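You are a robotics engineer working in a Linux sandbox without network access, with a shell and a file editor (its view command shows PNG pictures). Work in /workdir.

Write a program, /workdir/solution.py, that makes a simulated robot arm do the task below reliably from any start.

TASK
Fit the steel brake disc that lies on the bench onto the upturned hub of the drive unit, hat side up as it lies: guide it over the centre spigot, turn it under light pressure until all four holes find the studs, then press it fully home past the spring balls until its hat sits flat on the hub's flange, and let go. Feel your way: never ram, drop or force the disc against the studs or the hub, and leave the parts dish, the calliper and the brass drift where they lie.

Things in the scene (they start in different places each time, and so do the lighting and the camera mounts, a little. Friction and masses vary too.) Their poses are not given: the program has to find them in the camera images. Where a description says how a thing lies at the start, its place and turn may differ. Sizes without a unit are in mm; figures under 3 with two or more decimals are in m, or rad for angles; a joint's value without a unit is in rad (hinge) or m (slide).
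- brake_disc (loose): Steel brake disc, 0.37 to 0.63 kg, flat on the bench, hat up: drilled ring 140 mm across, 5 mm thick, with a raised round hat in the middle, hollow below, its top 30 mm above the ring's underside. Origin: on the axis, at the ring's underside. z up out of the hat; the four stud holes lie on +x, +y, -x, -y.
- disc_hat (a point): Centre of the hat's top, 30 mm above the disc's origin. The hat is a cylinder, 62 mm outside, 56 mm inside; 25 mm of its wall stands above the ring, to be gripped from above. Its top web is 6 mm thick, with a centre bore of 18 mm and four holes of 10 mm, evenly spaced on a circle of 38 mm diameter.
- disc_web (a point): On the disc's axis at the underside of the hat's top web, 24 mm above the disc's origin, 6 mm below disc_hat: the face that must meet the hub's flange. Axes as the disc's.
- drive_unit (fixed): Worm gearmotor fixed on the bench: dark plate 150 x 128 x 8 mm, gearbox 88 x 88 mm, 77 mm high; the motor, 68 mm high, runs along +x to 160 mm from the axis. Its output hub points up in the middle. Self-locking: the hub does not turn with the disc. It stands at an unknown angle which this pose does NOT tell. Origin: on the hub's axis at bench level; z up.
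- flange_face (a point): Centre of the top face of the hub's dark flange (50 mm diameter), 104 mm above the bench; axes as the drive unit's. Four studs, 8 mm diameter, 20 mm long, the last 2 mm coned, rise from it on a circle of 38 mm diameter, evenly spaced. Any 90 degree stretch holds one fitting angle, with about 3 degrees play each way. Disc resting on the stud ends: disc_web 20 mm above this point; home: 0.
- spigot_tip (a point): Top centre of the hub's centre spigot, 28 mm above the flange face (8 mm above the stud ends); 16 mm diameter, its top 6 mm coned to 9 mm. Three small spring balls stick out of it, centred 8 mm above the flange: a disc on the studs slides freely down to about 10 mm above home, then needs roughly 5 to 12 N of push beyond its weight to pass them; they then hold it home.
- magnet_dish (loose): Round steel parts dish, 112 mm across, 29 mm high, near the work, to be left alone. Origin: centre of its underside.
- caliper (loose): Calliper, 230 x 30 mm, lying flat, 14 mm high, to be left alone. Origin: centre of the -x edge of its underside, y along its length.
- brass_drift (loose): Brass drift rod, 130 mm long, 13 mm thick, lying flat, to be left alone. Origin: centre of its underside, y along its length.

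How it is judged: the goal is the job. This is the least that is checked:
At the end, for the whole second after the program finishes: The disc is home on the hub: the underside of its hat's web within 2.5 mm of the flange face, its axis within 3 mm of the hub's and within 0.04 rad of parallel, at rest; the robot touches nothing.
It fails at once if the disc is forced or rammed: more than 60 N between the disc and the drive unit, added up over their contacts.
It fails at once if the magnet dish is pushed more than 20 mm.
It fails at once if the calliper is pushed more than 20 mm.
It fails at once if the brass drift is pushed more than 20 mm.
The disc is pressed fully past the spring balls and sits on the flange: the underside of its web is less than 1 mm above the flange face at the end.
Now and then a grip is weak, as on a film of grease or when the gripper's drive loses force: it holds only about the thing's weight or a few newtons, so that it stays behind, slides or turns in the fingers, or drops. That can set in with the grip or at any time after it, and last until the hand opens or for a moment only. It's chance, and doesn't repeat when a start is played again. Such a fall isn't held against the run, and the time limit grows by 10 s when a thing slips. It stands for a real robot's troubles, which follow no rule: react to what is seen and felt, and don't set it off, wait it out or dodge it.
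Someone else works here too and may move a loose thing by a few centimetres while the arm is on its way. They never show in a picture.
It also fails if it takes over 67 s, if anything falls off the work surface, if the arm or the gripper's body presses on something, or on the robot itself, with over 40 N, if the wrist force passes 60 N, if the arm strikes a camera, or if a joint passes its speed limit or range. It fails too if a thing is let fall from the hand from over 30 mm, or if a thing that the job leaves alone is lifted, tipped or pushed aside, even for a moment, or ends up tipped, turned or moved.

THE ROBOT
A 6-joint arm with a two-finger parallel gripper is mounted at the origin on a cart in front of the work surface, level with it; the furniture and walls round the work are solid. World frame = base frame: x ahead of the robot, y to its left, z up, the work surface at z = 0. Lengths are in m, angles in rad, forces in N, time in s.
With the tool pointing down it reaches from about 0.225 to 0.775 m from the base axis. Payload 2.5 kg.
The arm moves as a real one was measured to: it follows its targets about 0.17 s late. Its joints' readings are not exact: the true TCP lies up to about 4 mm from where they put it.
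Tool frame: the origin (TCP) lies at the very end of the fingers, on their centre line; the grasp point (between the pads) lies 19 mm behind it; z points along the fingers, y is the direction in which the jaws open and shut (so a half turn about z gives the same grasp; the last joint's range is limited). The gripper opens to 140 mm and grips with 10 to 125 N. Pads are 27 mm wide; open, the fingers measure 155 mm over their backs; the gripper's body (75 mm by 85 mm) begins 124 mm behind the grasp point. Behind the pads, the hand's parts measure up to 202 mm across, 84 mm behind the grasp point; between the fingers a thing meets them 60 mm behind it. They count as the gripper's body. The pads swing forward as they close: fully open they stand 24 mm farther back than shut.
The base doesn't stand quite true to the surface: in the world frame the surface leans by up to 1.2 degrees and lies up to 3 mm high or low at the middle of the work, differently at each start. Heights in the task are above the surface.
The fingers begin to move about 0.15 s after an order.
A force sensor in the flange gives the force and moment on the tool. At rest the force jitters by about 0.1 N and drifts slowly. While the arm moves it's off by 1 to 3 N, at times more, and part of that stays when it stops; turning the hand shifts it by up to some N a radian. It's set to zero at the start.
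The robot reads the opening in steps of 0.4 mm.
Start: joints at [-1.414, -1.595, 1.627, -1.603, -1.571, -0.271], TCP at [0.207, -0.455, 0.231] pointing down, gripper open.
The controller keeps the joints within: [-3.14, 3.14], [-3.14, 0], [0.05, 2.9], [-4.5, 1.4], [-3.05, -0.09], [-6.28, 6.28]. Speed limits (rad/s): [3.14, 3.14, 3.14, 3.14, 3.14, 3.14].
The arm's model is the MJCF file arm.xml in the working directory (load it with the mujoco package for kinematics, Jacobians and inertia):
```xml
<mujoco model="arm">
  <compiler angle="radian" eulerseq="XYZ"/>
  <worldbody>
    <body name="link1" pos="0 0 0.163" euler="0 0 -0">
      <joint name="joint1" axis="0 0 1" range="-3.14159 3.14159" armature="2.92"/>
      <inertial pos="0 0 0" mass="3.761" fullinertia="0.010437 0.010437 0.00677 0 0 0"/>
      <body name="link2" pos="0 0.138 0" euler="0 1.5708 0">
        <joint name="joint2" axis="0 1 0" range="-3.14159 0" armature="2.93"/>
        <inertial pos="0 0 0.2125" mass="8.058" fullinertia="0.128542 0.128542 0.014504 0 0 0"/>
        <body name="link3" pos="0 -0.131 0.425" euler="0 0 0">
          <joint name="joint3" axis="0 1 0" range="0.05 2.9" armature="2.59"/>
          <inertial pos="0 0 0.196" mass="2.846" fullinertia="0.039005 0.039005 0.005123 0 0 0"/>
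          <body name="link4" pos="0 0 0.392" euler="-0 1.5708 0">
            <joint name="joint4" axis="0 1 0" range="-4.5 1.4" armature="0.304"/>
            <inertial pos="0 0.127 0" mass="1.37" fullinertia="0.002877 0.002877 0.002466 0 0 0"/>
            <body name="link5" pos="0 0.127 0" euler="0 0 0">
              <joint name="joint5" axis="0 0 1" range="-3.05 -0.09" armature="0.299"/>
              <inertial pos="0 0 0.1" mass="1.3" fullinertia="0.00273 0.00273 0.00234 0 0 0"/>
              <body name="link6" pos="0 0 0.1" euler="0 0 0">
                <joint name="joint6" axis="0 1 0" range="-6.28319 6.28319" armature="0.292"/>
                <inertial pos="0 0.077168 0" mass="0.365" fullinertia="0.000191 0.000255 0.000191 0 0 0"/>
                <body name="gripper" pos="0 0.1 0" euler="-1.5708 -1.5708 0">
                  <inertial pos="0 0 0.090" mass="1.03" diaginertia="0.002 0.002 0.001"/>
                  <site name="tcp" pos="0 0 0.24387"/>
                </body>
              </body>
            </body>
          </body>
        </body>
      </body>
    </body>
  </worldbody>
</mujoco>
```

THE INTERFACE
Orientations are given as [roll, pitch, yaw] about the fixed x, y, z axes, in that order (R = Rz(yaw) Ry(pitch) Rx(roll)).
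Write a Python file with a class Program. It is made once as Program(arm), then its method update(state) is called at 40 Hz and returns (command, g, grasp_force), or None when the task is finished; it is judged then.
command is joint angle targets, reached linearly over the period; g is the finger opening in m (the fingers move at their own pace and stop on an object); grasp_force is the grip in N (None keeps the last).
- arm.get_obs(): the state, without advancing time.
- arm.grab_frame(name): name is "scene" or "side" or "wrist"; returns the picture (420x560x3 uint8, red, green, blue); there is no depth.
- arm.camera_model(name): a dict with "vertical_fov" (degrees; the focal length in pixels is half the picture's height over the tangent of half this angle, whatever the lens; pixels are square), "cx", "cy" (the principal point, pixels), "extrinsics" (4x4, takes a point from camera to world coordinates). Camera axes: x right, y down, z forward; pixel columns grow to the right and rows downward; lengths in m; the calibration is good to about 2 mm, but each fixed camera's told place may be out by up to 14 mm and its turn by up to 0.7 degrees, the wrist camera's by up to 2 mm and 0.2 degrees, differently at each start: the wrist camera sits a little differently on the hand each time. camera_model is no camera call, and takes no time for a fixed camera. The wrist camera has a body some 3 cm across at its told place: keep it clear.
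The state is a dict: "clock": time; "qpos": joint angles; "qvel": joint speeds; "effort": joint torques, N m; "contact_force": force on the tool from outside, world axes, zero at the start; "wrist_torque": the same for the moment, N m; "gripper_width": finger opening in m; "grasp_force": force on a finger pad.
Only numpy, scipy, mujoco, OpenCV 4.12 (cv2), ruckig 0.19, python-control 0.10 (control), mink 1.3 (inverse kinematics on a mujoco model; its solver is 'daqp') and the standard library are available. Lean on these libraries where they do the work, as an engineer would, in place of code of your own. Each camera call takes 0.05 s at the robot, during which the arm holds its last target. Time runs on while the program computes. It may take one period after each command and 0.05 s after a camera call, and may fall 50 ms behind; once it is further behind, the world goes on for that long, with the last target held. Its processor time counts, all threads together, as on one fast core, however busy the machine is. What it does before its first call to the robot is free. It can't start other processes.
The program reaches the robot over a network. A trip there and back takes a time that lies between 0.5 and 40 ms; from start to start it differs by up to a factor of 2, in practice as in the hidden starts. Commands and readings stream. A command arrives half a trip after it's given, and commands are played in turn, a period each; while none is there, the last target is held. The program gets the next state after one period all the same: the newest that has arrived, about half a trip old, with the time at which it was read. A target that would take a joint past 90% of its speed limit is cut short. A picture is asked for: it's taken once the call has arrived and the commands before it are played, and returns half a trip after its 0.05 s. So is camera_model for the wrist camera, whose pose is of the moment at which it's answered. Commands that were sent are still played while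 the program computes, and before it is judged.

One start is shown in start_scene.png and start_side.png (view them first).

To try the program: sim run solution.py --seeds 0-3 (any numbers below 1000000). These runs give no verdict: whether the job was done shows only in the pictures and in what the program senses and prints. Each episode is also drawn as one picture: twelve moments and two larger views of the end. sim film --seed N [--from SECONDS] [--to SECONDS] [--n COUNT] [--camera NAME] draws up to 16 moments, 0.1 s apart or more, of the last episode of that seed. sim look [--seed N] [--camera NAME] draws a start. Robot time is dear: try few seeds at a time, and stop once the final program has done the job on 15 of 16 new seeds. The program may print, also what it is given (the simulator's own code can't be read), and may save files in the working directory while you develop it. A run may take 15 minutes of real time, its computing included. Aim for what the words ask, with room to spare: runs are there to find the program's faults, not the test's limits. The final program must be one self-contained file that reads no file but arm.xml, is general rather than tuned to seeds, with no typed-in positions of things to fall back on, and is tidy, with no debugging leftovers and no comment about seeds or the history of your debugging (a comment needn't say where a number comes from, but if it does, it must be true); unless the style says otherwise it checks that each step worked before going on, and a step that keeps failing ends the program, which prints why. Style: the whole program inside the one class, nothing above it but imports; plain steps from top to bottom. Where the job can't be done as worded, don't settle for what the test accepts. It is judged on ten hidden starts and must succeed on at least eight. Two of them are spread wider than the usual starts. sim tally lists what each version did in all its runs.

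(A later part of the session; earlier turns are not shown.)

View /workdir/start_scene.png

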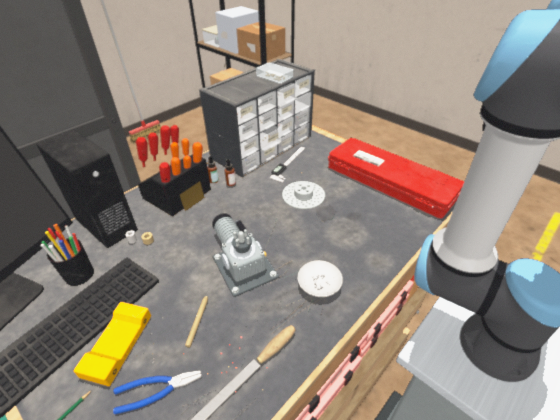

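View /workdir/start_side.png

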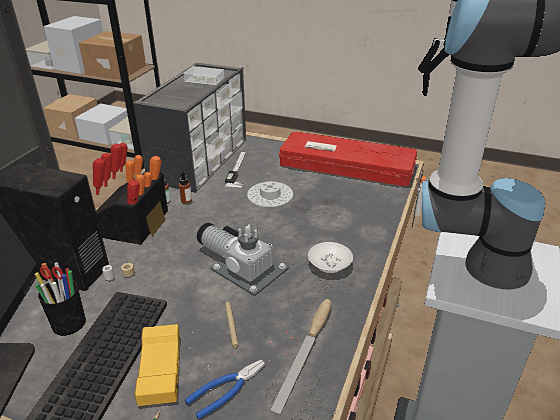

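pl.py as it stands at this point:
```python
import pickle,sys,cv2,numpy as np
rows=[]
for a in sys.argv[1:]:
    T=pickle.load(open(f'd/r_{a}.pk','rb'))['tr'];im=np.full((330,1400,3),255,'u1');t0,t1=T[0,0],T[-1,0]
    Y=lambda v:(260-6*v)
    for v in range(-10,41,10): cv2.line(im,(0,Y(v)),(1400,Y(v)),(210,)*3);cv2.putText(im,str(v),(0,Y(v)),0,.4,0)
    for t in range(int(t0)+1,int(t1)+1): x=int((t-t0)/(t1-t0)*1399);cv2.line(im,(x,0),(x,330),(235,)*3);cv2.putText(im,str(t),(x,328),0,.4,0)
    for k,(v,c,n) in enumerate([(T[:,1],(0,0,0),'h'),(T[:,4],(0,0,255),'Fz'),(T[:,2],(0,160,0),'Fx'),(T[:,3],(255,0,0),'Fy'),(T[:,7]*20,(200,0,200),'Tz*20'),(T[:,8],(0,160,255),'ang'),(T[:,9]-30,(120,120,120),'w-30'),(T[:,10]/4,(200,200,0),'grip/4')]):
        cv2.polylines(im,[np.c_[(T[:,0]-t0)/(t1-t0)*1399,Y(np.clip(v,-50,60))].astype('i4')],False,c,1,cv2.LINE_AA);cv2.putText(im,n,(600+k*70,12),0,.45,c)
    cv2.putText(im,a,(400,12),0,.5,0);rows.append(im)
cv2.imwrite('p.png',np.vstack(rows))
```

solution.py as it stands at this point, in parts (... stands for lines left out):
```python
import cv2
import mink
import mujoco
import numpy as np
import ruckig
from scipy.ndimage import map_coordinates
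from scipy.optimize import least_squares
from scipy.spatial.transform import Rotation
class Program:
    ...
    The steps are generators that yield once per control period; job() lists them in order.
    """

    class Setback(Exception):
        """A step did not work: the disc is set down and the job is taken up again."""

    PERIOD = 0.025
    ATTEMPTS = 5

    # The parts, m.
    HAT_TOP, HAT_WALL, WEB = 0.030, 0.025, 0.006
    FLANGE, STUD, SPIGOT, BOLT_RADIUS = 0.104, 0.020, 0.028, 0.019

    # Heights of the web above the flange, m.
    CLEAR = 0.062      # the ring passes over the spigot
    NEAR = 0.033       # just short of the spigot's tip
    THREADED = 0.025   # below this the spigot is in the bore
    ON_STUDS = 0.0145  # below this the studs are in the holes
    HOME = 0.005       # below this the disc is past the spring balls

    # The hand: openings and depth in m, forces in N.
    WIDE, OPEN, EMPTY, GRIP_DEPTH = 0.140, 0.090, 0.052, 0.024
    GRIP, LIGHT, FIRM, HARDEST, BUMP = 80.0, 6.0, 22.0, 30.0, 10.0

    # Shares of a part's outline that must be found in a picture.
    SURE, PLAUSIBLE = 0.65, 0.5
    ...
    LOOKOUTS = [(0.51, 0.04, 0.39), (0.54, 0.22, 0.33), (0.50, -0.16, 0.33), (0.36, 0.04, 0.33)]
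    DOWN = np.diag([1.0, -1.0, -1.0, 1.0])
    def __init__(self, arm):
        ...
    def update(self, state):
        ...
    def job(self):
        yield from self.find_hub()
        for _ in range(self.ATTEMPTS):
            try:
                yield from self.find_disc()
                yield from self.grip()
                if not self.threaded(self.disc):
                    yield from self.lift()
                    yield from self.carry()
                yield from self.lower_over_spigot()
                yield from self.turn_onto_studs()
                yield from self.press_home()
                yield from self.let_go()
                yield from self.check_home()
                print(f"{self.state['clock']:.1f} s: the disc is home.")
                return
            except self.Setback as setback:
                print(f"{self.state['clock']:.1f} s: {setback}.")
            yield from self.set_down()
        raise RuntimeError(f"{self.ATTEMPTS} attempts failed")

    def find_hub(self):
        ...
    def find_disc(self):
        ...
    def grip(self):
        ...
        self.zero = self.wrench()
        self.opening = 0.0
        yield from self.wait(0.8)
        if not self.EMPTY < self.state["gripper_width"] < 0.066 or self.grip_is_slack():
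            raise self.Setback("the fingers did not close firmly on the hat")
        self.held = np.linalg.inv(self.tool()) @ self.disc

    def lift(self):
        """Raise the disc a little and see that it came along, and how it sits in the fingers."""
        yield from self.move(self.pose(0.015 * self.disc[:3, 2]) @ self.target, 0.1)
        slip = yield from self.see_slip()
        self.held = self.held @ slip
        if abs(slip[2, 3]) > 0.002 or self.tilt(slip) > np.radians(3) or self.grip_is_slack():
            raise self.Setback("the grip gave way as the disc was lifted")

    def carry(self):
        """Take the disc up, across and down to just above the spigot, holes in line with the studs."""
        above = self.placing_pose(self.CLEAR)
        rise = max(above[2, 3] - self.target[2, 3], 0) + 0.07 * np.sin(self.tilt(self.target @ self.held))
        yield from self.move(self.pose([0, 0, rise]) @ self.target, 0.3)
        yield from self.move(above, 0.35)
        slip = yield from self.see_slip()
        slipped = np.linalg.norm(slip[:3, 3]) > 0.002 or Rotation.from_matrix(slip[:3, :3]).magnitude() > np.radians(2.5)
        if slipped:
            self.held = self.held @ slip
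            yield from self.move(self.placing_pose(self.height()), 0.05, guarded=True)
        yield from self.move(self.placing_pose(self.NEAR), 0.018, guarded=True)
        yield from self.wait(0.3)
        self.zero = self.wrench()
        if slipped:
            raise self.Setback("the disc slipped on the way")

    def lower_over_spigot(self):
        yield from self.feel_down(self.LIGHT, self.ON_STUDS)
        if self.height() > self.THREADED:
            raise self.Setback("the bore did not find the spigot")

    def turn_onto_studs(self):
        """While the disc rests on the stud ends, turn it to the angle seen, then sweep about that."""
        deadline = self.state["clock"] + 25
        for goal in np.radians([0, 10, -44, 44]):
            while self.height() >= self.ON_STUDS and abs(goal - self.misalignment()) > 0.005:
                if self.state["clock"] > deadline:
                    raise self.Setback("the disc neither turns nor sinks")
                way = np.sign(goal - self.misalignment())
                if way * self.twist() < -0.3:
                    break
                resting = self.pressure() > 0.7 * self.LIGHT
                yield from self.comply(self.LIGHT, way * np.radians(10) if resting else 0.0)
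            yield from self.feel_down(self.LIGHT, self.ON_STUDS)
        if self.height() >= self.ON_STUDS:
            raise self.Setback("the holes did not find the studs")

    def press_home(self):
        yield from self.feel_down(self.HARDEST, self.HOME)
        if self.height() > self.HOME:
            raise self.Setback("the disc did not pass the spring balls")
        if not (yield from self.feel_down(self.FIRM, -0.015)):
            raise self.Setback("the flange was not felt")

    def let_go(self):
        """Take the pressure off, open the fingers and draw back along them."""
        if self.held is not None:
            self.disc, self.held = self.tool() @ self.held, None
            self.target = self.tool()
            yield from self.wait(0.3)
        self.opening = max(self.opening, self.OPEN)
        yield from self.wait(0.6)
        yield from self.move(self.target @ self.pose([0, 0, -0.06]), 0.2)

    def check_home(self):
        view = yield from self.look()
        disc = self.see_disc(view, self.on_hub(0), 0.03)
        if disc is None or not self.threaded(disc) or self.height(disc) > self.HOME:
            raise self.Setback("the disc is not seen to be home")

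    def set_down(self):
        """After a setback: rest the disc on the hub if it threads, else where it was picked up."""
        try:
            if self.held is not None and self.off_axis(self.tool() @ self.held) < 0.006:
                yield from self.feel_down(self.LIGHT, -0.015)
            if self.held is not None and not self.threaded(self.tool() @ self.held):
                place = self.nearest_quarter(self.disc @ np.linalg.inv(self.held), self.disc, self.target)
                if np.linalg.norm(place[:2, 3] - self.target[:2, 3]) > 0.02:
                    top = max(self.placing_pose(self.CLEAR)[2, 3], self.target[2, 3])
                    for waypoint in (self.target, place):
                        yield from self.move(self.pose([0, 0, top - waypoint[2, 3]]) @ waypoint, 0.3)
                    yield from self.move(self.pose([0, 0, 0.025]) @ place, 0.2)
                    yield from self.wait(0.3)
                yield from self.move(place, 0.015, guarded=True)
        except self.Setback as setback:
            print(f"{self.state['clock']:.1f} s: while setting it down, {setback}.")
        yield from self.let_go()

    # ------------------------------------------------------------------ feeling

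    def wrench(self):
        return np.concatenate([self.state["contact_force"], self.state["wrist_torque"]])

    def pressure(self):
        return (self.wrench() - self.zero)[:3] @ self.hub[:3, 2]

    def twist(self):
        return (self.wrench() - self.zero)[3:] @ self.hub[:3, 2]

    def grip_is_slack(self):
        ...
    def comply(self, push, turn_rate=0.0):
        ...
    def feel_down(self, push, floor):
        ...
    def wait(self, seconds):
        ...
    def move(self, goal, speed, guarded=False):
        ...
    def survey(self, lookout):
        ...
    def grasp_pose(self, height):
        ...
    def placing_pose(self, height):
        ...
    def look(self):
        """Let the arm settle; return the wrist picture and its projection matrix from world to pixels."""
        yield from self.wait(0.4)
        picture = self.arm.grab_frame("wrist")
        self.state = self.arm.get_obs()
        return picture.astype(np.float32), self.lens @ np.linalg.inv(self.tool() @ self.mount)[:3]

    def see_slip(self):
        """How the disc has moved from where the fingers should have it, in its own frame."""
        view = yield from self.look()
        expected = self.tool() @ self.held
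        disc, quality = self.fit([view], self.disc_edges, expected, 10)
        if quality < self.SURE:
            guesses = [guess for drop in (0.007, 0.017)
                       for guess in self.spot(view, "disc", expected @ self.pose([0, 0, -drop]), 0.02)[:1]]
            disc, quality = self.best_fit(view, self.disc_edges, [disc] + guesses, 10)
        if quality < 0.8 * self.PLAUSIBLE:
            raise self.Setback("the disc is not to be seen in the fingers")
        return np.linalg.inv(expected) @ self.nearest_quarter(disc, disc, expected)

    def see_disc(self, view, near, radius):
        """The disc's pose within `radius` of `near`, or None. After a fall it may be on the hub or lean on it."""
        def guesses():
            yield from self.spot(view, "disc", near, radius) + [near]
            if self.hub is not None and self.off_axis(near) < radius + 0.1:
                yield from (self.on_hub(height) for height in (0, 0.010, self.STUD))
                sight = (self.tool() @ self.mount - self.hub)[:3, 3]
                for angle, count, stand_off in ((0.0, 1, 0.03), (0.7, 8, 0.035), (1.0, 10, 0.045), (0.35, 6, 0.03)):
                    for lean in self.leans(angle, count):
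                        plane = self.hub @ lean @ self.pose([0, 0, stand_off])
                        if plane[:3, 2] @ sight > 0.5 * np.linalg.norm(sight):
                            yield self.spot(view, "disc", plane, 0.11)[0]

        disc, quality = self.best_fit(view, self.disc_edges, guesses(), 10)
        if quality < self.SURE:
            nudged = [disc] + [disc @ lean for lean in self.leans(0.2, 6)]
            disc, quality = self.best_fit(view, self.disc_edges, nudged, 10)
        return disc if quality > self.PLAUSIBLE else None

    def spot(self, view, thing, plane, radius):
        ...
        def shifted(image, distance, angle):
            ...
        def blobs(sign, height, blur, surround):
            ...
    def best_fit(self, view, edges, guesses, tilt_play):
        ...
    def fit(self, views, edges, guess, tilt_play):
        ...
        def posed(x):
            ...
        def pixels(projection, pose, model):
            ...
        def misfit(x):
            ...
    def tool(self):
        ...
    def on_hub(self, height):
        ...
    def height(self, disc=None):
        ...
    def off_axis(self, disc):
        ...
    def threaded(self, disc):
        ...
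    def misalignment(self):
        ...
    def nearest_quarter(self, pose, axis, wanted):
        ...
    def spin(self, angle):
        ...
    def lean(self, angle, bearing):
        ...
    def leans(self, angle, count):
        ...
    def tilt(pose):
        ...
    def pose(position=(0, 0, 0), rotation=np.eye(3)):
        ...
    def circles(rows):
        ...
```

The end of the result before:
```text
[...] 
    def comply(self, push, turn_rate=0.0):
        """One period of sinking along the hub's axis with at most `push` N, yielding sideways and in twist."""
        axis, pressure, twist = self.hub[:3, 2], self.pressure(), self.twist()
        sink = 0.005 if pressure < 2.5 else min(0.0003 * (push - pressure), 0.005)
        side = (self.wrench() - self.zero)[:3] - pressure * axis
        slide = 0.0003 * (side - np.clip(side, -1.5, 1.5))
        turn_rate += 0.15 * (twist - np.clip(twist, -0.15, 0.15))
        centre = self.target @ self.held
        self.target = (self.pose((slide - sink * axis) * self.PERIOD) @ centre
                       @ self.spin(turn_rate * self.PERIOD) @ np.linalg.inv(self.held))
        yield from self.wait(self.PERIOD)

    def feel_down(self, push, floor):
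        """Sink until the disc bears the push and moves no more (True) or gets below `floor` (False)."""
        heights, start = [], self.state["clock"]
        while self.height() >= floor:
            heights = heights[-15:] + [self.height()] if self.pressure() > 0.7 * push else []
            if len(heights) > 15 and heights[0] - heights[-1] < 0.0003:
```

```bash
cd /workdir; python - <<'E'
s=open('solution.py').read()
def rep(a,b):
    global s
    assert s.count(a)==1,a
    s=s.replace(a,b)
def between(a,b,new):
    global s
    i=s.index(a);j=s.index(b,i);s=s[:i]+new+s[j:]
rep("ATTEMPTS = 5","ATTEMPTS = 4")
rep("CLEAR = 0.062      # the ring passes over the spigot","CLEAR = 0.076      # the ring passes over the spigot, even if the hat has slid to the fingertips")
between("    def lift(self)","    def turn_onto_studs",'''    def lift(self):
        """Raise the disc a little and learn how it sits in the fingers, then raise it to carrying height."""
        yield from self.move(self.pose(0.015 * self.disc[:3, 2]) @ self.target, 0.1)
        slip = yield from self.see_slip()
        if abs(slip[2, 3]) > 0.002 or self.tilt(slip) > np.radians(3) or self.grip_is_slack():
            self.held = self.held @ slip
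            raise self.Setback("the grip gave way as the disc was picked up")
        self.held = self.held @ slip

        rise = max(self.placing_pose(self.CLEAR)[2, 3] - self.target[2, 3], 0) + 0.07 * np.sin(self.tilt(self.disc))
        yield from self.move(self.pose([0, 0, rise]) @ self.target, 0.3)
        if (yield from self.has_slipped()) or self.grip_is_slack():
            raise self.Setback("the grip gave way as the disc was raised")

    def carry(self):
        """Take the disc across and down to just above the spigot, holes in line with the studs."""
        yield from self.move(self.placing_pose(self.CLEAR), 0.35)
        slipped = yield from self.has_slipped()
        if slipped:
            yield from self.move(self.placing_pose(self.height()), 0.05, guarded=True)
        yield from self.move(self.placing_pose(self.NEAR), 0.018, guarded=True)
        yield from self.wait(0.3)
        self.zero = self.wrench()
        if slipped:
            raise self.Setback("the disc slipped on the way")

    def lower_over_spigot(self):
        stopped = yield from self.feel_down(self.LIGHT, self.ON_STUDS)
        if stopped and (yield from self.has_slipped()):
            raise self.Setback("the disc slipped as it was lowered")
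        if self.height() > self.THREADED:
            raise self.Setback("the bore did not find the spigot")

''')
rep('''        if abs(slip[2, 3]) > 0.002 or self.tilt(slip) > np.radians(3) or self.grip_is_slack():
            self.held = self.held @ slip
            raise self.Setback("the grip gave way as the disc was picked up")
        self.held = self.held @ slip
''','''        self.held = self.held @ slip
        if abs(slip[2, 3]) > 0.002 or self.tilt(slip) > np.radians(3) or self.grip_is_slack():
            raise self.Setback("the grip gave way as the disc was picked up")
''')
between("    def check_home","    # ------------------------------------------------------------------ feeling",'''    def check_home(self):
        for back in (0.0, 0.05):
            yield from self.move(self.target @ self.pose([-back, 0, 0]), 0.3)
            view = yield from self.look()
            disc = self.see_disc(view, self.on_hub(0), 0.03)
            if disc is not None and self.threaded(disc) and self.height(disc) < self.HOME:
                return
        raise self.Setback("the disc is not seen to be home")

    def set_down(self):
        """After a setback: rest the disc on the hub if it threads, else where it was picked up."""
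        try:
            if self.held is not None and self.off_axis(self.tool() @ self.held) < 0.006:
                yield from self.feel_down(self.LIGHT, -0.015)
                if self.height() > self.THREADED:
                    yield from self.has_slipped()
            if self.held is not None and not self.threaded(self.tool() @ self.held):
                place = self.nearest_quarter(self.disc @ np.linalg.inv(self.held), self.disc, self.target)
                if np.linalg.norm(place[:2, 3] - self.target[:2, 3]) > 0.02:
                    top = max(self.placing_pose(self.CLEAR)[2, 3], self.target[2, 3])
                    for waypoint in (self.target, place):
                        yield from self.move(self.pose([0, 0, top - waypoint[2, 3]]) @ waypoint, 0.3)
                if self.target[2, 3] > place[2, 3] + 0.025:
                    yield from self.move(self.pose([0, 0, 0.025]) @ place, 0.2)
                    yield from self.wait(0.3)
                yield from self.move(place, 0.015, guarded=True)
        except self.Setback as setback:
            print(f"{self.state['clock']:.1f} s: while setting it down, {setback}.")
        yield from self.let_go()

''')
between("    def see_slip","    def see_disc",'''    def see_slip(self):
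        """How the disc has moved from where the fingers should have it, in its own frame."""
        view = yield from self.look()
        expected = self.tool() @ self.held

        def guesses():
            slid = [expected @ self.pose([0, 0, -drop]) for drop in (0, 0.005, 0.010, 0.015, 0.020, -0.005)]
            yield from slid
            yield from (self.spot(view, "disc", plane, 0.02)[0] for plane in slid)

        disc, quality = self.best_fit(view, self.disc_edges, guesses(), 10)
        if quality < 0.8 * self.PLAUSIBLE:
            raise self.Setback("the disc is not to be seen in the fingers")
        return np.linalg.inv(expected) @ self.nearest_quarter(disc, disc, expected)

    def has_slipped(self):
        """Whether the disc has plainly moved in the fingers; if so, its new place in them is noted."""
        slip = yield from self.see_slip()
        slipped = np.linalg.norm(slip[:3, 3]) > 0.002 or Rotation.from_matrix(slip[:3, :3]).magnitude() > np.radians(3)
        if slipped:
            self.held = self.held @ slip
        return slipped

''')
open('solution.py','w').write(s)
E
cat > injD.py <<'E'
_up=Program.update
MODES={'0.08264':('rise',.05),'0.07390':('mid',.075),'0.09368':('near',.075),'0.03983':('hover',.05)}
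def up(s,st):
    mode,dur=MODES.get(s.id,(None,0))
    t0=getattr(s,'t0',None)
    if mode and t0 is None and s.held is not None:
        d=s.tool()@s.held;o=s.off_axis(d);h=s.height()
        if {'rise':h>-.02,'mid':h>.07 and o<.24,'near':o<.001 and h<.033,'hover':o<.001 and h<.062}[mode]:
            t0=s.t0=st['clock'];print('inject',mode,t0,o,h)
    r=_up(s,st)
    if r is not None and t0 is not None and st['clock']<t0+dur-.001: r=(r[0],.064,r[2])
    return r
Program.update=up
_fh=Base.find_hub
def fh(s):
    yield from _fh(s)
    if s.id=='0.05289': s.hub=s.hub@s.spin(np.radians(-30))
Base.find_hub=fh
_ss=Base.see_slip
def ss(s):
    r=yield from _ss(s)
    print('  slip',round(s.state['clock'],1),(r[:3,3]*1e3).round(1),np.degrees(Rotation.from_matrix(r[:3,:3]).as_rotvec()).round(1),round(max(f[3][1] for f in s.fits if f[0]==len(s.shots)-1),2))
    return r
Base.see_slip=ss
E
python mkdev.py injD.py; sim run dev.py --seeds 3-7
```

```text
seed 3: ran (46.92 s, 2.61 s of it while the program computed)
  peaks (forces smoothed over 0.04 s; joint_speed as a share of its limit): {'wrist_N': 16.54, 'joint_speed': 0.51}; upsets: ['brake_disc was moved 25 mm at 5.9 s']
  printed:
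    id 0.05289
      slip 12.0 [ 0.7 -0.2  0.2] [-0.2 -0.2  0.1] 0.69
      slip 13.4 [ 0.1 -0.1  0.2] [0.2 0.5 0. ] 0.65
      slip 15.4 [ 0.1 -0.1  1.4] [ 0.2  0.1 -0.3] 0.53
      slip 22.3 [ 0.1  0.  -0.5] [ 0.2  0.4 -0.1] 0.61
    44.4 s: the disc is home.
seed 4: ran (38.88 s, 0.62 s of it while the program computed)
  peaks (forces smoothed over 0.04 s; joint_speed as a share of its limit): {'wrist_N': 15.53, 'joint_speed': 0.51}
  printed:
    id 0.08264
      slip 11.8 [0.7 0.1 0.1] [ 0.1 -0.1  0. ] 0.84
    inject rise 12.4167 0.2510822647452576 -0.015335377916141821
      slip 13.2 [-0.1 -0.  -8.6] [-0.   0.3  0.1] 0.86
    13.2 s: the grip gave way as the disc was raised.
      slip 22.5 [0.6 0.  0. ] [ 0.1 -0.1 -0. ] 0.85
      slip 23.8 [0.  0.  0.1] [-0.1  0.1 -0. ] 0.87
      slip 25.5 [ 0.  0. -0.] [-0.  -0.   0.1] 0.8
    37.5 s: the disc is home.
seed 5: ran (39.82 s, 0.89 s of it while the program computed)
  peaks (forces smoothed over 0.04 s; joint_speed as a share of its limit): {'wrist_N': 19.03, 'joint_speed': 0.62}
  printed:
    id 0.07390
      slip 11.8 [-0.1 -0.8  0.1] [-0.1  0.  -0. ] 0.82
      slip 13.2 [-0.   0.2 -0. ] [-0.1 -0.1 -0.1] 0.75
    inject mid 13.7583 0.23528146764386895 0.08031602085324313
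    14.1 s: the disc slid out of the fingers.
      slip 23.6 [ 0.4 -0.6 -0.2] [-0.1 -0.  -0. ] 0.85
      slip 25.0 [ 0.  -0.  -0.1] [-0.2  0.1  0. ] 0.78
      slip 26.2 [-0.  -0.1 -0.1] [-0.2 -0.2  0. ] 0.74
    38.4 s: the disc is home.
seed 6: ran (31.46 s, 1.0 s of it while the program computed)
  peaks (forces smoothed over 0.04 s; joint_speed as a share of its limit): {'wrist_N': 22.97, 'joint_speed': 0.51}
  printed:
    id 0.09368
      slip 11.9 [ 0.4 -0.6 -0. ] [-0.2 -0.1 -0.1] 0.9
      slip 13.3 [-0.   0.  -0.1] [-0. -0.  0.] 0.9
      slip 15.2 [ 0. -0.  0.] [ 0.  0. -0.] 0.83
    inject near 17.9083 0.0002680388383783759 0.03295467869922602
    18.2 s: the disc slid out of the fingers.
    30.1 s: the disc is home.
seed 7: ran (38.48 s, 0.85 s of it while the program computed)
  peaks (forces smoothed over 0.04 s; joint_speed as a share of its limit): {'wrist_N': 21.93, 'joint_speed': 0.51}
  printed:
    id 0.03983
    10.9 s: the fingers did not close firmly on the hat.
      slip 16.8 [ 0.6 -0.3  0.2] [-0.2 -0.2 -0. ] 0.69
      slip 18.2 [ 0.  -0.1  0.3] [ 0.1 -0.1  0.1] 0.67
      slip 19.9 [ 0.1 -0.1  0.5] [-0.  -0.1  0.1] 0.65
    inject hover 21.1667 0.00023285348900018002 0.061903281016426316
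      slip 26.7 [ 0.1 -0.  -7.6] [-0.  -0.   0.1] 0.76
    26.7 s: the disc slipped as it was lowered.
    37.1 s: the disc is home.
seed 3 drawn, picture: /workdir/pics/film_36_3.png
seed 4 drawn, picture: /workdir/pics/film_36_4.png
seed 5 drawn, picture: /workdir/pics/film_36_5.png
seed 6 drawn, picture: /workdir/pics/film_36_6.png
seed 7 drawn, picture: /workdir/pics/film_36_7.png
5 run
```

```bash
cd /workdir; sed -i 's/slipped = np.linalg.norm(slip\[:3, 3\]) > 0.002 or/slipped = np.linalg.norm(slip[:3, 3]) > 0.0025 or/' solution.py
cat > injE.py <<'E'
_t0=Base.turn_onto_studs
def t(s):
    s.ON_STUDS=.007
    try: yield from _t0(s)
    finally: s.ON_STUDS=.0145
Base.turn_onto_studs=t
E
python mkdev.py injE.py; sim run dev.py --seeds 1; python pl.py 0.09497;  python -c "
import pickle;T=pickle.load(open('d/r_0.09497.pk','rb'))['tr'];print(abs(T[:,7]).max())"
```

View /workdir/p.png

```text
seed 1: ran (38.53 s, 0.68 s of it while the program computed)
  peaks (forces smoothed over 0.04 s; joint_speed as a share of its limit): {'wrist_N': 21.18, 'joint_speed': 0.51}
  printed:
    id 0.09497
    27.0 s: the holes did not find the studs.
    37.2 s: the disc is home.
seed 1 drawn, picture: /workdir/pics/film_37_1.png
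1 run
1.8120627056825138
```

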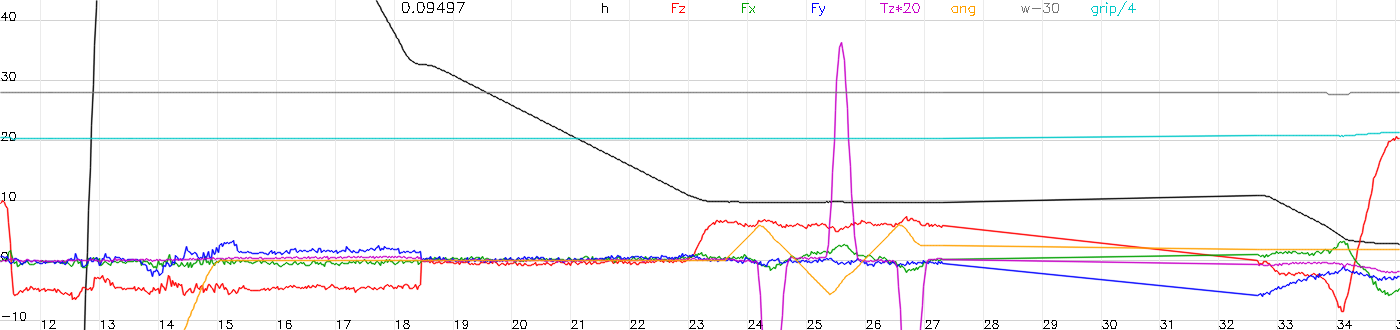

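```bash
cd /workdir; python - <<'E'
s=open('solution.py').read()
def rep(a,b):
    global s
    assert s.count(a)==1,a
    s=s.replace(a,b)
i=s.index("    def turn_onto_studs");j=s.index("    def press_home")
s=s[:i]+'''    def turn_onto_studs(self):
        """While the disc rests on the stud ends, turn it to the angle seen, then sweep about that.

        The arm answers late, so the turn pauses when the pressure gives and creeps wherever a
        stud might meet the side of its hole.
        """
        rest, deadline = self.height(), self.state["clock"] + 30
        for goal in np.radians([0, 8, -44, 44]):
            while self.height() >= self.ON_STUDS and abs(goal - self.misalignment()) > 0.005:
                if self.state["clock"] > deadline:
                    raise self.Setback("the disc neither turns nor sinks")
                way = np.sign(goal - self.misalignment())
                if way * self.twist() < -0.2:
                    break
                if self.pressure() < 0.7 * self.LIGHT:
                    rate = 0.0
                elif abs(self.misalignment()) < np.radians(6) or self.height() < rest - 0.0007:
                    rate = np.radians(3)
                else:
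                    rate = np.radians(10)
                yield from self.comply(self.LIGHT, way * rate)
            yield from self.feel_down(self.LIGHT, self.ON_STUDS)
        if self.height() >= self.ON_STUDS:
            raise self.Setback("the holes did not find the studs")

'''+s[j:]
rep("HOME = 0.005 ","HOME = 0.006 ")
open('solution.py','w').write(s)
E
cat > injE.py <<'E'
_t0=Base.turn_onto_studs
def t(s):
    if s.id=='0.09497': s.ON_STUDS=.007
    try: yield from _t0(s)
    finally: s.ON_STUDS=.0145
Base.turn_onto_studs=t
_fh=Base.find_hub
def fh(s):
    yield from _fh(s)
    if s.id=='0.05289': s.hub=s.hub@s.spin(np.radians(-30))
Base.find_hub=fh
E
python mkdev.py injE.py; sim run dev.py --seeds 1,3; python pl.py 0.09497 0.05289;  python -c "
import pickle
for a in ['0.09497','0.05289']: T=pickle.load(open(f'd/r_{a}.pk','rb'))['tr'];print(abs(T[:,7]).max())"
```

View /workdir/p.png

```text
seed 1: ran (54.93 s, 0.78 s of it while the program computed)
  peaks (forces smoothed over 0.04 s; joint_speed as a share of its limit): {'wrist_N': 20.49, 'joint_speed': 0.51}
  printed:
    id 0.09497
    11.3 s: the fingers did not close firmly on the hat.
    17.1 s: the grip gave way as the disc was picked up.
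    43.2 s: the holes did not find the studs.
    53.5 s: the disc is home.
seed 3: ran (53.25 s, 2.47 s of it while the program computed)
  peaks (forces smoothed over 0.04 s; joint_speed as a share of its limit): {'wrist_N': 16.59, 'joint_speed': 0.51}; upsets: ['brake_disc was moved 25 mm at 6.0 s']
  printed:
    id 0.05289
    50.7 s: the disc is home.
seed 1 drawn, picture: /workdir/pics/film_39_1.png
seed 3 drawn, picture: /workdir/pics/film_39_3.png
2 run
0.5163945429675044
0.2913481048067302
```

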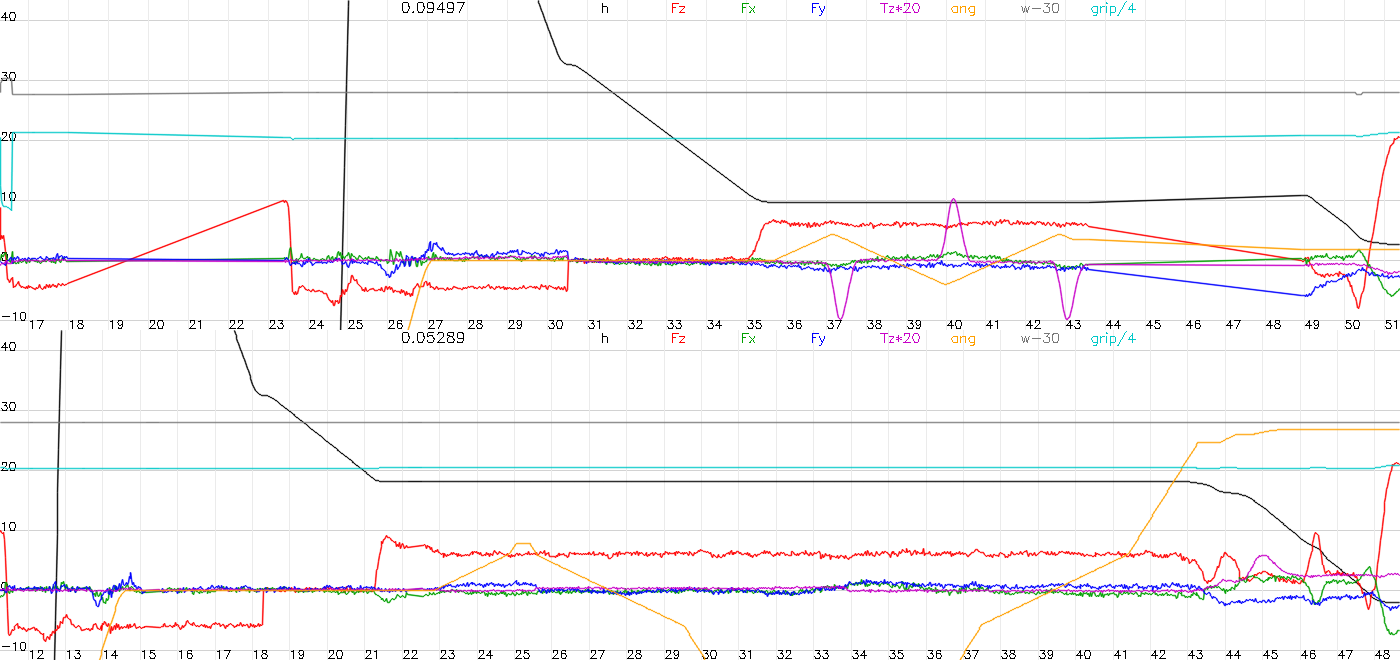

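```bash
cd /workdir; python - <<'E'
s=open('solution.py').read()
def rep(a,b):
    global s
    assert s.count(a)==1,a
    s=s.replace(a,b)
rep("    ATTEMPTS = 4\n","    ATTEMPTS = 6\n    LAST_START = 53.0  # s; a later attempt could not finish in time\n")
rep("""            yield from self.set_down()
""","""            yield from self.set_down()
            if self.state["clock"] > self.LAST_START:
                raise RuntimeError("there is no time for another attempt")
""")
open('solution.py','w').write(s)
E
sed -n 300,520p solution.py; awk 'length>125' solution.py; sim run solution.py --seeds 100-107
```

```text
        centre = self.target @ self.held
        self.target = (self.pose((slide - sink * axis) * self.PERIOD) @ centre
                       @ self.spin(turn_rate * self.PERIOD) @ np.linalg.inv(self.held))
        yield from self.wait(self.PERIOD)

    def feel_down(self, push, floor):
        """Sink until the disc bears the push and moves no more (True) or gets below `floor` (False)."""
        heights, start = [], self.state["clock"]
        while self.height() >= floor:
            heights = heights[-15:] + [self.height()] if self.pressure() > 0.7 * push else []
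            if len(heights) > 15 and heights[0] - heights[-1] < 0.0003:
                return True
            if self.state["clock"] > start + 14:
                raise self.Setback("the disc neither rests nor sinks")
            yield from self.comply(push)
        return False

    # ------------------------------------------------------------------ moving

    def wait(self, seconds):
        for _ in range(round(seconds / self.PERIOD)):
            yield
            if self.held is not None and self.state["gripper_width"] < self.EMPTY:
                self.held = self.disc = None
                raise self.Setback("the disc slid out of the fingers")

    def move(self, goal, speed, guarded=False):
        """Move the tool in a straight line; a guarded move backs off if it meets anything."""
        start, before = self.target, self.state["contact_force"]
        shift = goal[:3, 3] - start[:3, 3]
        turn = Rotation.from_matrix(goal[:3, :3] @ start[:3, :3].T).as_rotvec()
        length, angle = np.linalg.norm(shift) + 1e-4, np.linalg.norm(turn) + 1e-4
        path, profile = ruckig.InputParameter(1), ruckig.Trajectory(1)
        path.current_position, path.target_position = [0.0], [1.0]
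        path.max_velocity = [min(speed / length, 1.5 / angle)]
        path.max_acceleration = [min(1.2 / length, 4.0 / angle)]
        path.max_jerk = [min(8.0 / length, 30.0 / angle)]
        ruckig.Ruckig(1).calculate(path, profile)
        for time in np.arange(self.PERIOD, profile.duration + self.PERIOD, self.PERIOD):
            done = profile.at_time(min(time, profile.duration))[0][0]
            self.target = self.pose(start[:3, 3] + done * shift,
                                    Rotation.from_rotvec(done * turn).as_matrix() @ start[:3, :3])
            yield from self.wait(self.PERIOD)
            if guarded and np.linalg.norm(self.state["contact_force"] - before) > self.BUMP:
                self.target = self.pose(-0.002 * shift / length) @ self.tool()
                yield from self.wait(0.4)
                raise self.Setback("the hand met something in its way")

    def survey(self, lookout):
        """Rise clear of the work and take a picture, the fingers pointing down the z axis of `lookout`."""
        self.opening = self.WIDE
        if self.target[2, 3] < 0.2:
            yield from self.move(self.pose([0, 0, 0.2 - self.target[2, 3]]) @ self.target, 0.5)
        yield from self.move(lookout @ self.DOWN, 0.7)
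        return (yield from self.look())

    def grasp_pose(self, height):
        """The tool on the disc's axis, turned so that the disc will fit with the hand as it viewed the hub."""
        facing = self.pose(self.hub[:3, 3], self.level) @ self.DOWN
        grasp = self.disc @ self.pose([0, 0, height]) @ np.linalg.inv(self.hub) @ facing
        return self.nearest_quarter(grasp, self.disc, self.target)

    def placing_pose(self, height):
        """The tool pose that puts the held disc in line with the studs, its web at `height`."""
        return self.nearest_quarter(self.on_hub(height) @ np.linalg.inv(self.held), self.hub, self.DOWN)

    # ------------------------------------------------------------------ seeing

    def look(self):
        """Let the arm settle; return the wrist picture and its projection matrix from world to pixels."""
        yield from self.wait(0.4)
        picture = self.arm.grab_frame("wrist")
        self.state = self.arm.get_obs()
        return picture.astype(np.float32), self.lens @ np.linalg.inv(self.tool() @ self.mount)[:3]

    def see_slip(self):
        """How the disc has moved from where the fingers should have it, in its own frame."""
        view = yield from self.look()
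        expected = self.tool() @ self.held

        def guesses():
            slid = [expected @ self.pose([0, 0, -drop]) for drop in (0, 0.005, 0.010, 0.015, 0.020, -0.005)]
            yield from slid
            yield from (self.spot(view, "disc", plane, 0.02)[0] for plane in slid)

        disc, quality = self.best_fit(view, self.disc_edges, guesses(), 10)
        if quality < 0.8 * self.PLAUSIBLE:
            raise self.Setback("the disc is not to be seen in the fingers")
        return np.linalg.inv(expected) @ self.nearest_quarter(disc, disc, expected)

    def has_slipped(self):
        """Whether the disc has plainly moved in the fingers; if so, its new place in them is noted."""
        slip = yield from self.see_slip()
        slipped = np.linalg.norm(slip[:3, 3]) > 0.0025 or Rotation.from_matrix(slip[:3, :3]).magnitude() > np.radians(3)
        if slipped:
            self.held = self.held @ slip
        return slipped

    def see_disc(self, view, near, radius):
        """The disc's pose within `radius` of `near`, or None. After a fall it may be on the hub or lean on it."""
        def guesses():
            yield from self.spot(view, "disc", near, radius) + [near]
            if self.hub is not None and self.off_axis(near) < radius + 0.1:
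                yield from (self.on_hub(height) for height in (0, 0.010, self.STUD))
                sight = (self.tool() @ self.mount - self.hub)[:3, 3]
                for angle, count, stand_off in ((0.0, 1, 0.03), (0.7, 8, 0.035), (1.0, 10, 0.045), (0.35, 6, 0.03)):
                    for lean in self.leans(angle, count):
                        plane = self.hub @ lean @ self.pose([0, 0, stand_off])
                        if plane[:3, 2] @ sight > 0.5 * np.linalg.norm(sight):
                            yield self.spot(view, "disc", plane, 0.11)[0]

        disc, quality = self.best_fit(view, self.disc_edges, guesses(), 10)
        if quality < self.SURE:
            nudged = [disc] + [disc @ lean for lean in self.leans(0.2, 6)]
            disc, quality = self.best_fit(view, self.disc_edges, nudged, 10)
        return disc if quality > self.PLAUSIBLE else None

    def spot(self, view, thing, plane, radius):
        """The three likeliest poses on `plane` for the hub's five bright tips or the disc's five dark holes."""
        picture, projection = view
        shade = np.log(picture.min(axis=2) + 15)
        half = round(radius * 1000) + 35

        def shifted(image, distance, angle):
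            return np.roll(image, (-round(distance * np.sin(angle)), -round(distance * np.cos(angle))), (0, 1))

        def blobs(sign, height, blur, surround):
            """Contrast with the surroundings, on a top view at 1 mm a pixel."""
            grid = np.array([[0.001, 0, -0.001 * half], [0, 0.001, -0.001 * half], [0, 0, height], [0, 0, 1]])
            flat = sign * cv2.warpPerspective(shade, projection @ plane @ grid, (2 * half, 2 * half),
                                              flags=cv2.INTER_LINEAR | cv2.WARP_INVERSE_MAP,
                                              borderMode=cv2.BORDER_REPLICATE)
            around = np.sort([shifted(flat, surround, a) for a in np.arange(8) * np.pi / 4], axis=0)
            return np.clip(cv2.GaussianBlur(flat, (0, 0), blur) - around[4:].mean(axis=0), -0.1, 0.5)

        if thing == "hub":
            outer, middle = blobs(1, self.STUD, 0.8, 5), blobs(1, self.SPIGOT, 1.5, 8)
        else:
            outer, middle = blobs(-1, 0, 2, 7), blobs(-1, 0, 4, 11.5)
        best, best_angle = np.zeros_like(middle), np.zeros_like(middle)
        for angle in np.radians(np.arange(0, 90, 4)):
            five = np.array([middle] + [shifted(outer, 1000 * self.BOLT_RADIUS, angle + k * np.pi / 2) for k in range(4)])
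            score = five.mean(axis=0) + five.min(axis=0)
            best_angle[score > best] = angle
            best = np.maximum(best, score)
        found = []
        for _ in range(3):
            x, y = cv2.minMaxLoc(best)[3]
            found.append(plane @ self.pose([0.001 * (x - half), 0.001 * (y - half), 0]) @ self.spin(best_angle[y, x]))
            cv2.circle(best, (x, y), 20, 0, -1)
        return found

    def best_fit(self, view, edges, guesses, tilt_play):
        """Fit the guesses in turn until one is plainly right; return the best pose and its quality."""
        fits = []
        for guess in guesses:
            fits.append(self.fit([view], edges, guess, tilt_play))
            if fits[-1][1] > self.SURE:
                break
        return max(fits, key=lambda fit: fit[1])

    def fit(self, views, edges, guess, tilt_play):
        """Refine a pose until the model's edges lie on the pictures' edges.

        The unknowns are a shift (mm), a turn (degrees) and how far bright areas bleed (pixels).
        Returns the pose and its quality: the share of the edge points that found their edge.
        """
        points, normals = edges

        def posed(x):
            return self.pose(guess[:3, 3] + 0.001 * x[:3],
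                             Rotation.from_rotvec(x[3:6], degrees=True).as_matrix() @ guess[:3, :3])

        def pixels(projection, pose, model):
            image = model @ (projection @ pose).T
            return image[:, :2] / image[:, 2:]

        def misfit(x):
            pose = posed(x)
            return np.concatenate([((pixels(projection, pose, model) - edge) * normal).sum(axis=1) + x[6]
                                   for projection, model, edge, normal in matches] + [x[3:5] / tilt_play, x[6:]])

        x = np.zeros(7)
        greys = [picture.mean(axis=2) for picture, _ in views]
        for span in (4, 3, 2, 2):
            matches = []
            for grey, (_, projection) in zip(greys, views):
                expected = pixels(projection, posed(x), points)
                normal = pixels(projection, posed(x), points + 1e-4 * normals) - expected
                normal /= np.linalg.norm(normal, axis=1, keepdims=True)
                along = np.arange(-span - 0.5, span + 0.51, 0.25)
                line = expected[:, None] + along[None, :, None] * normal[:, None]
                profile = map_coordinates(grey, [line[..., 1], line[..., 0]], order=1, mode="nearest")
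                rise, along = profile[:, 4:] - profile[:, :-4], along[2:-2]
                peak, steepest = rise.argmax(axis=1), rise.max(axis=1)
                weight = np.maximum(rise - 0.6 * steepest[:, None], 0) * (abs(along - along[peak, None]) < 1.3) + 1e-9
                edge = expected + (weight @ along / weight.sum(axis=1))[:, None] * normal
                seen = (steepest > 2 + 0.03 * profile.mean(axis=1)) & (peak > 0) & (peak < len(along) - 1)
                matches.append((projection, points[seen], edge[seen], normal[seen]))
            result = least_squares(misfit, x, loss="cauchy", f_scale=0.15 * span, max_nfev=8)
            x = result.x
        return posed(x), np.sum(abs(result.fun[:-3]) < 0.6) / (len(points) * len(views))

    # ------------------------------------------------------------------ geometry

    def tool(self):
        self.measured.update(self.state["qpos"])
        return self.measured.get_transform_frame_to_world("tcp", "site").as_matrix()

    def on_hub(self, height):
        """The disc's pose in line with the studs, its web at `height` above the flange."""
        return self.hub @ self.pose([0, 0, height + self.WEB])

    def height(self, disc=None):
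        """How far the disc's web is above the flange; by default, the held disc's."""
        disc = self.tool() @ self.held if disc is None else disc
        return (np.linalg.inv(self.hub) @ disc)[2, 3] - self.WEB

    def off_axis(self, disc):
        return np.linalg.norm((np.linalg.inv(self.hub) @ disc)[:2, 3])

seed 100: ran (29.49 s, 1.75 s of it while the program computed)
  peaks (forces smoothed over 0.04 s; joint_speed as a share of its limit): {'wrist_N': 16.01, 'joint_speed': 0.51}
  printed:
    27.0 s: the disc is home.
seed 101: ran (28.32 s, 0.62 s of it while the program computed)
  peaks (forces smoothed over 0.04 s; joint_speed as a share of its limit): {'wrist_N': 17.24, 'joint_speed': 0.51}
  printed:
    27.0 s: the disc is home.
seed 102: ran (28.94 s, 0.64 s of it while the program computed)
  peaks (forces smoothed over 0.04 s; joint_speed as a share of its limit): {'wrist_N': 18.83, 'joint_speed': 0.51}; upsets: ['brake_disc was moved 26 mm at 6.2 s']
  printed:
    27.6 s: the disc is home.
seed 103: ran (28.12 s, 0.66 s of it while the program computed)
  peaks (forces smoothed over 0.04 s; joint_speed as a share of its limit): {'wrist_N': 20.65, 'joint_speed': 0.51}; upsets: ['brake_disc was moved 18 mm at 3.8 s']
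  printed:
    26.8 s: the disc is home.
seed 104: ran (28.77 s, 0.61 s of it while the program computed)
  peaks (forces smoothed over 0.04 s; joint_speed as a share of its limit): {'wrist_N': 16.94, 'joint_speed': 0.51}
  printed:
    27.4 s: the disc is home.
seed 105: ran (28.57 s, 0.56 s of it while the program computed)
  peaks (forces smoothed over 0.04 s; joint_speed as a share of its limit): {'wrist_N': 17.0, 'joint_speed': 0.51}; upsets: ['brake_disc was moved 29 mm at 6.1 s']
  printed:
    27.2 s: the disc is home.
seed 106: ran (28.15 s, 0.51 s of it while the program computed)
  peaks (forces smoothed over 0.04 s; joint_speed as a share of its limit): {'wrist_N': 18.96, 'joint_speed': 0.56}
  printed:
    26.8 s: the disc is home.
seed 107: ran (28.57 s, 0.78 s of it while the program computed)
  peaks (forces smoothed over 0.04 s; joint_speed as a share of its limit): {'wrist_N': 18.39, 'joint_speed': 0.51}
  printed:
    27.2 s: the disc is home.
seed 100 drawn, picture: /workdir/pics/film_47_100.png
seed 101 drawn, picture: /workdir/pics/film_47_101.png
seed 102 drawn, picture: /workdir/pics/film_47_102.png
seed 103 drawn, picture: /workdir/pics/film_47_103.png
seed 104 drawn, picture: /workdir/pics/film_47_104.png
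seed 105 drawn, picture: /workdir/pics/film_47_105.png
seed 106 drawn, picture: /workdir/pics/film_47_106.png
seed 107 drawn, picture: /workdir/pics/film_47_107.png
8 run
```

```bash
cd /workdir; sim run solution.py --seeds 108-115 | grep -v drawn; sim tally solution.py; python - <<'E'
import cv2,glob,numpy as np
I=[]
for s in range(100,116):
    im=cv2.imread(sorted(glob.glob(f'pics/film_*_{s}.png'))[-1])
    a=im[790:1020,200:440];b=cv2.resize(im[860:1013,770:970],(300,230),interpolation=cv2.INTER_CUBIC)
    t=np.hstack([a,b]);t=(255*(t/255.)**.75).astype('u1');cv2.putText(t,str(s),(3,18),0,.6,(0,255,255),2);I.append(t)
cv2.imwrite('m.png',np.vstack([np.hstack(I[i:i+4]) for i in range(0,16,4)]))
E
```

View /workdir/m.png

```text
seed 108: ran (28.77 s, 0.69 s of it while the program computed)
  peaks (forces smoothed over 0.04 s; joint_speed as a share of its limit): {'wrist_N': 17.63, 'joint_speed': 0.58}; upsets: ['brake_disc was moved 27 mm at 6.1 s']
  printed:
    27.4 s: the disc is home.
seed 109: ran (28.58 s, 0.58 s of it while the program computed)
  peaks (forces smoothed over 0.04 s; joint_speed as a share of its limit): {'wrist_N': 17.76, 'joint_speed': 0.51}
  printed:
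    27.3 s: the disc is home.
seed 110: ran (27.99 s, 0.7 s of it while the program computed)
  peaks (forces smoothed over 0.04 s; joint_speed as a share of its limit): {'wrist_N': 17.63, 'joint_speed': 0.51}
  printed:
    26.6 s: the disc is home.
seed 111: ran (28.88 s, 0.51 s of it while the program computed)
  peaks (forces smoothed over 0.04 s; joint_speed as a share of its limit): {'wrist_N': 17.66, 'joint_speed': 0.56}
  printed:
    27.6 s: the disc is home.
seed 112: ran (28.57 s, 0.56 s of it while the program computed)
  peaks (forces smoothed over 0.04 s; joint_speed as a share of its limit): {'wrist_N': 18.42, 'joint_speed': 0.51}
  printed:
    27.2 s: the disc is home.
seed 113: ran (27.89 s, 0.49 s of it while the program computed)
  peaks (forces smoothed over 0.04 s; joint_speed as a share of its limit): {'wrist_N': 18.64, 'joint_speed': 0.51}
  printed:
    26.6 s: the disc is home.
seed 114: ran (28.08 s, 0.55 s of it while the program computed)
  peaks (forces smoothed over 0.04 s; joint_speed as a share of its limit): {'wrist_N': 16.42, 'joint_speed': 0.51}
  printed:
    26.7 s: the disc is home.
seed 115: ran (28.87 s, 0.54 s of it while the program computed)
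  peaks (forces smoothed over 0.04 s; joint_speed as a share of its limit): {'wrist_N': 17.75, 'joint_speed': 0.51}
  printed:
    27.6 s: the disc is home.
8 run
versions 1-2: 4 runs
version 3, dev.py: 2 runs, on seeds 1,3; peak wrist force 18 N, highest fall 0 mm, largest shift of a thing to be left alone 0 mm
version 4, dev.py: 4 runs, on seeds 4-7; peak wrist force 19 N, highest fall 0 mm, largest shift of a thing to be left alone 0 mm
version 5, dev.py: 6 runs, on seeds 8-13; peak wrist force 20 N, highest fall 0 mm, largest shift of a thing to be left alone 0 mm
version 6, dev.py: 2 runs, on seeds 1,3; peak wrist force 17 N, highest fall 0 mm, largest shift of a thing to be left alone 0 mm
version 7, dev.py: 6 runs, on seeds 1,3-7; peak wrist force 23 N, highest fall 116 mm, largest shift of a thing to be left alone 0 mm
version 8, dev.py: 4 runs, on seeds 4-7; peak wrist force 22 N, highest fall 27 mm, largest shift of a thing to be left alone 0 mm
version 9, dev.py: 2 runs, on seeds 4-5; peak wrist force 20 N, highest fall 6 mm, largest shift of a thing to be left alone 0 mm
version 10, dev.py: 1 runs, on seeds 4; peak wrist force 20 N, highest fall 4 mm, largest shift of a thing to be left alone 0 mm
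version 11, dev.py: 5 runs, on seeds 3-7; peak wrist force 23 N, highest fall 60 mm, largest shift of a thing to be left alone 0 mm
version 12, dev.py: 1 runs, on seeds 1; peak wrist force 21 N, highest fall 0 mm, largest shift of a thing to be left alone 0 mm
version 13, dev.py: 2 runs, on seeds 1,3; peak wrist force 20 N, highest fall 0 mm, largest shift of a thing to be left alone 0 mm
version 14, solution.py as it stands: 16 runs, on seeds 100-115; peak wrist force 21 N, highest fall 0 mm, largest shift of a thing to be left alone 0 mm
```

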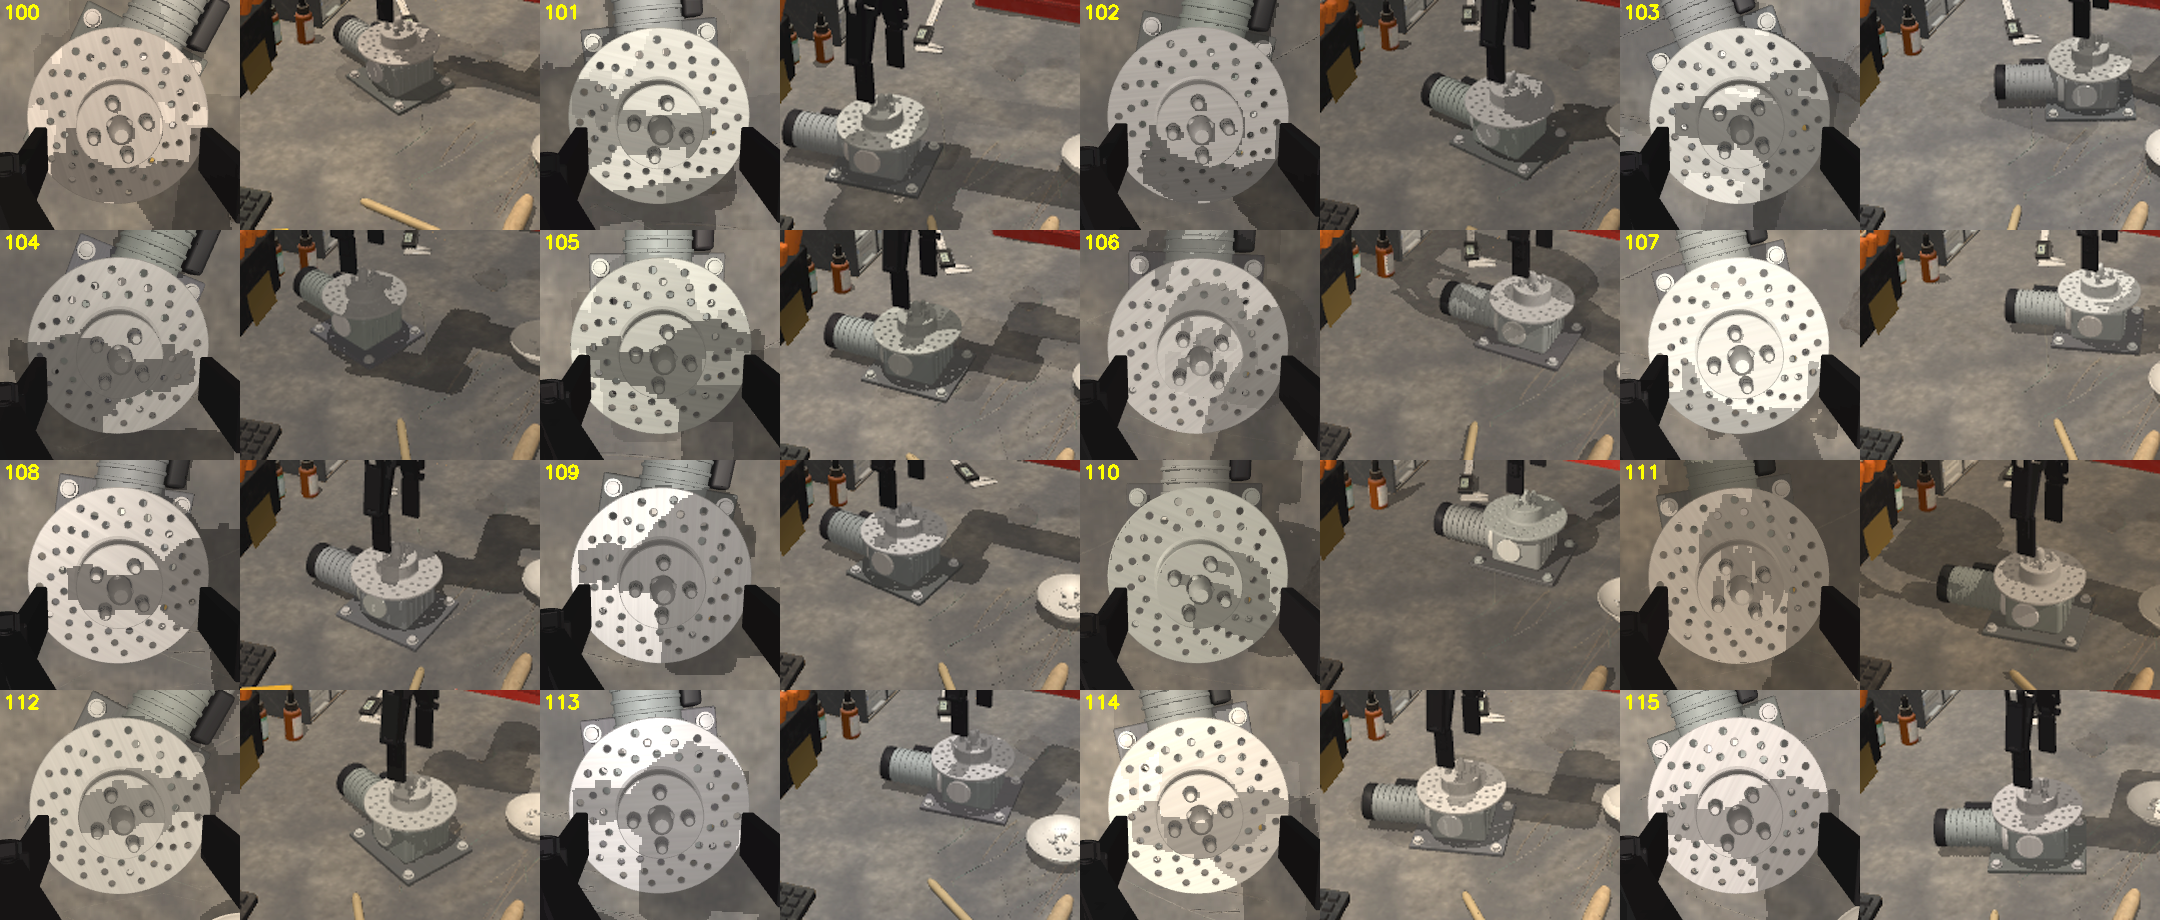

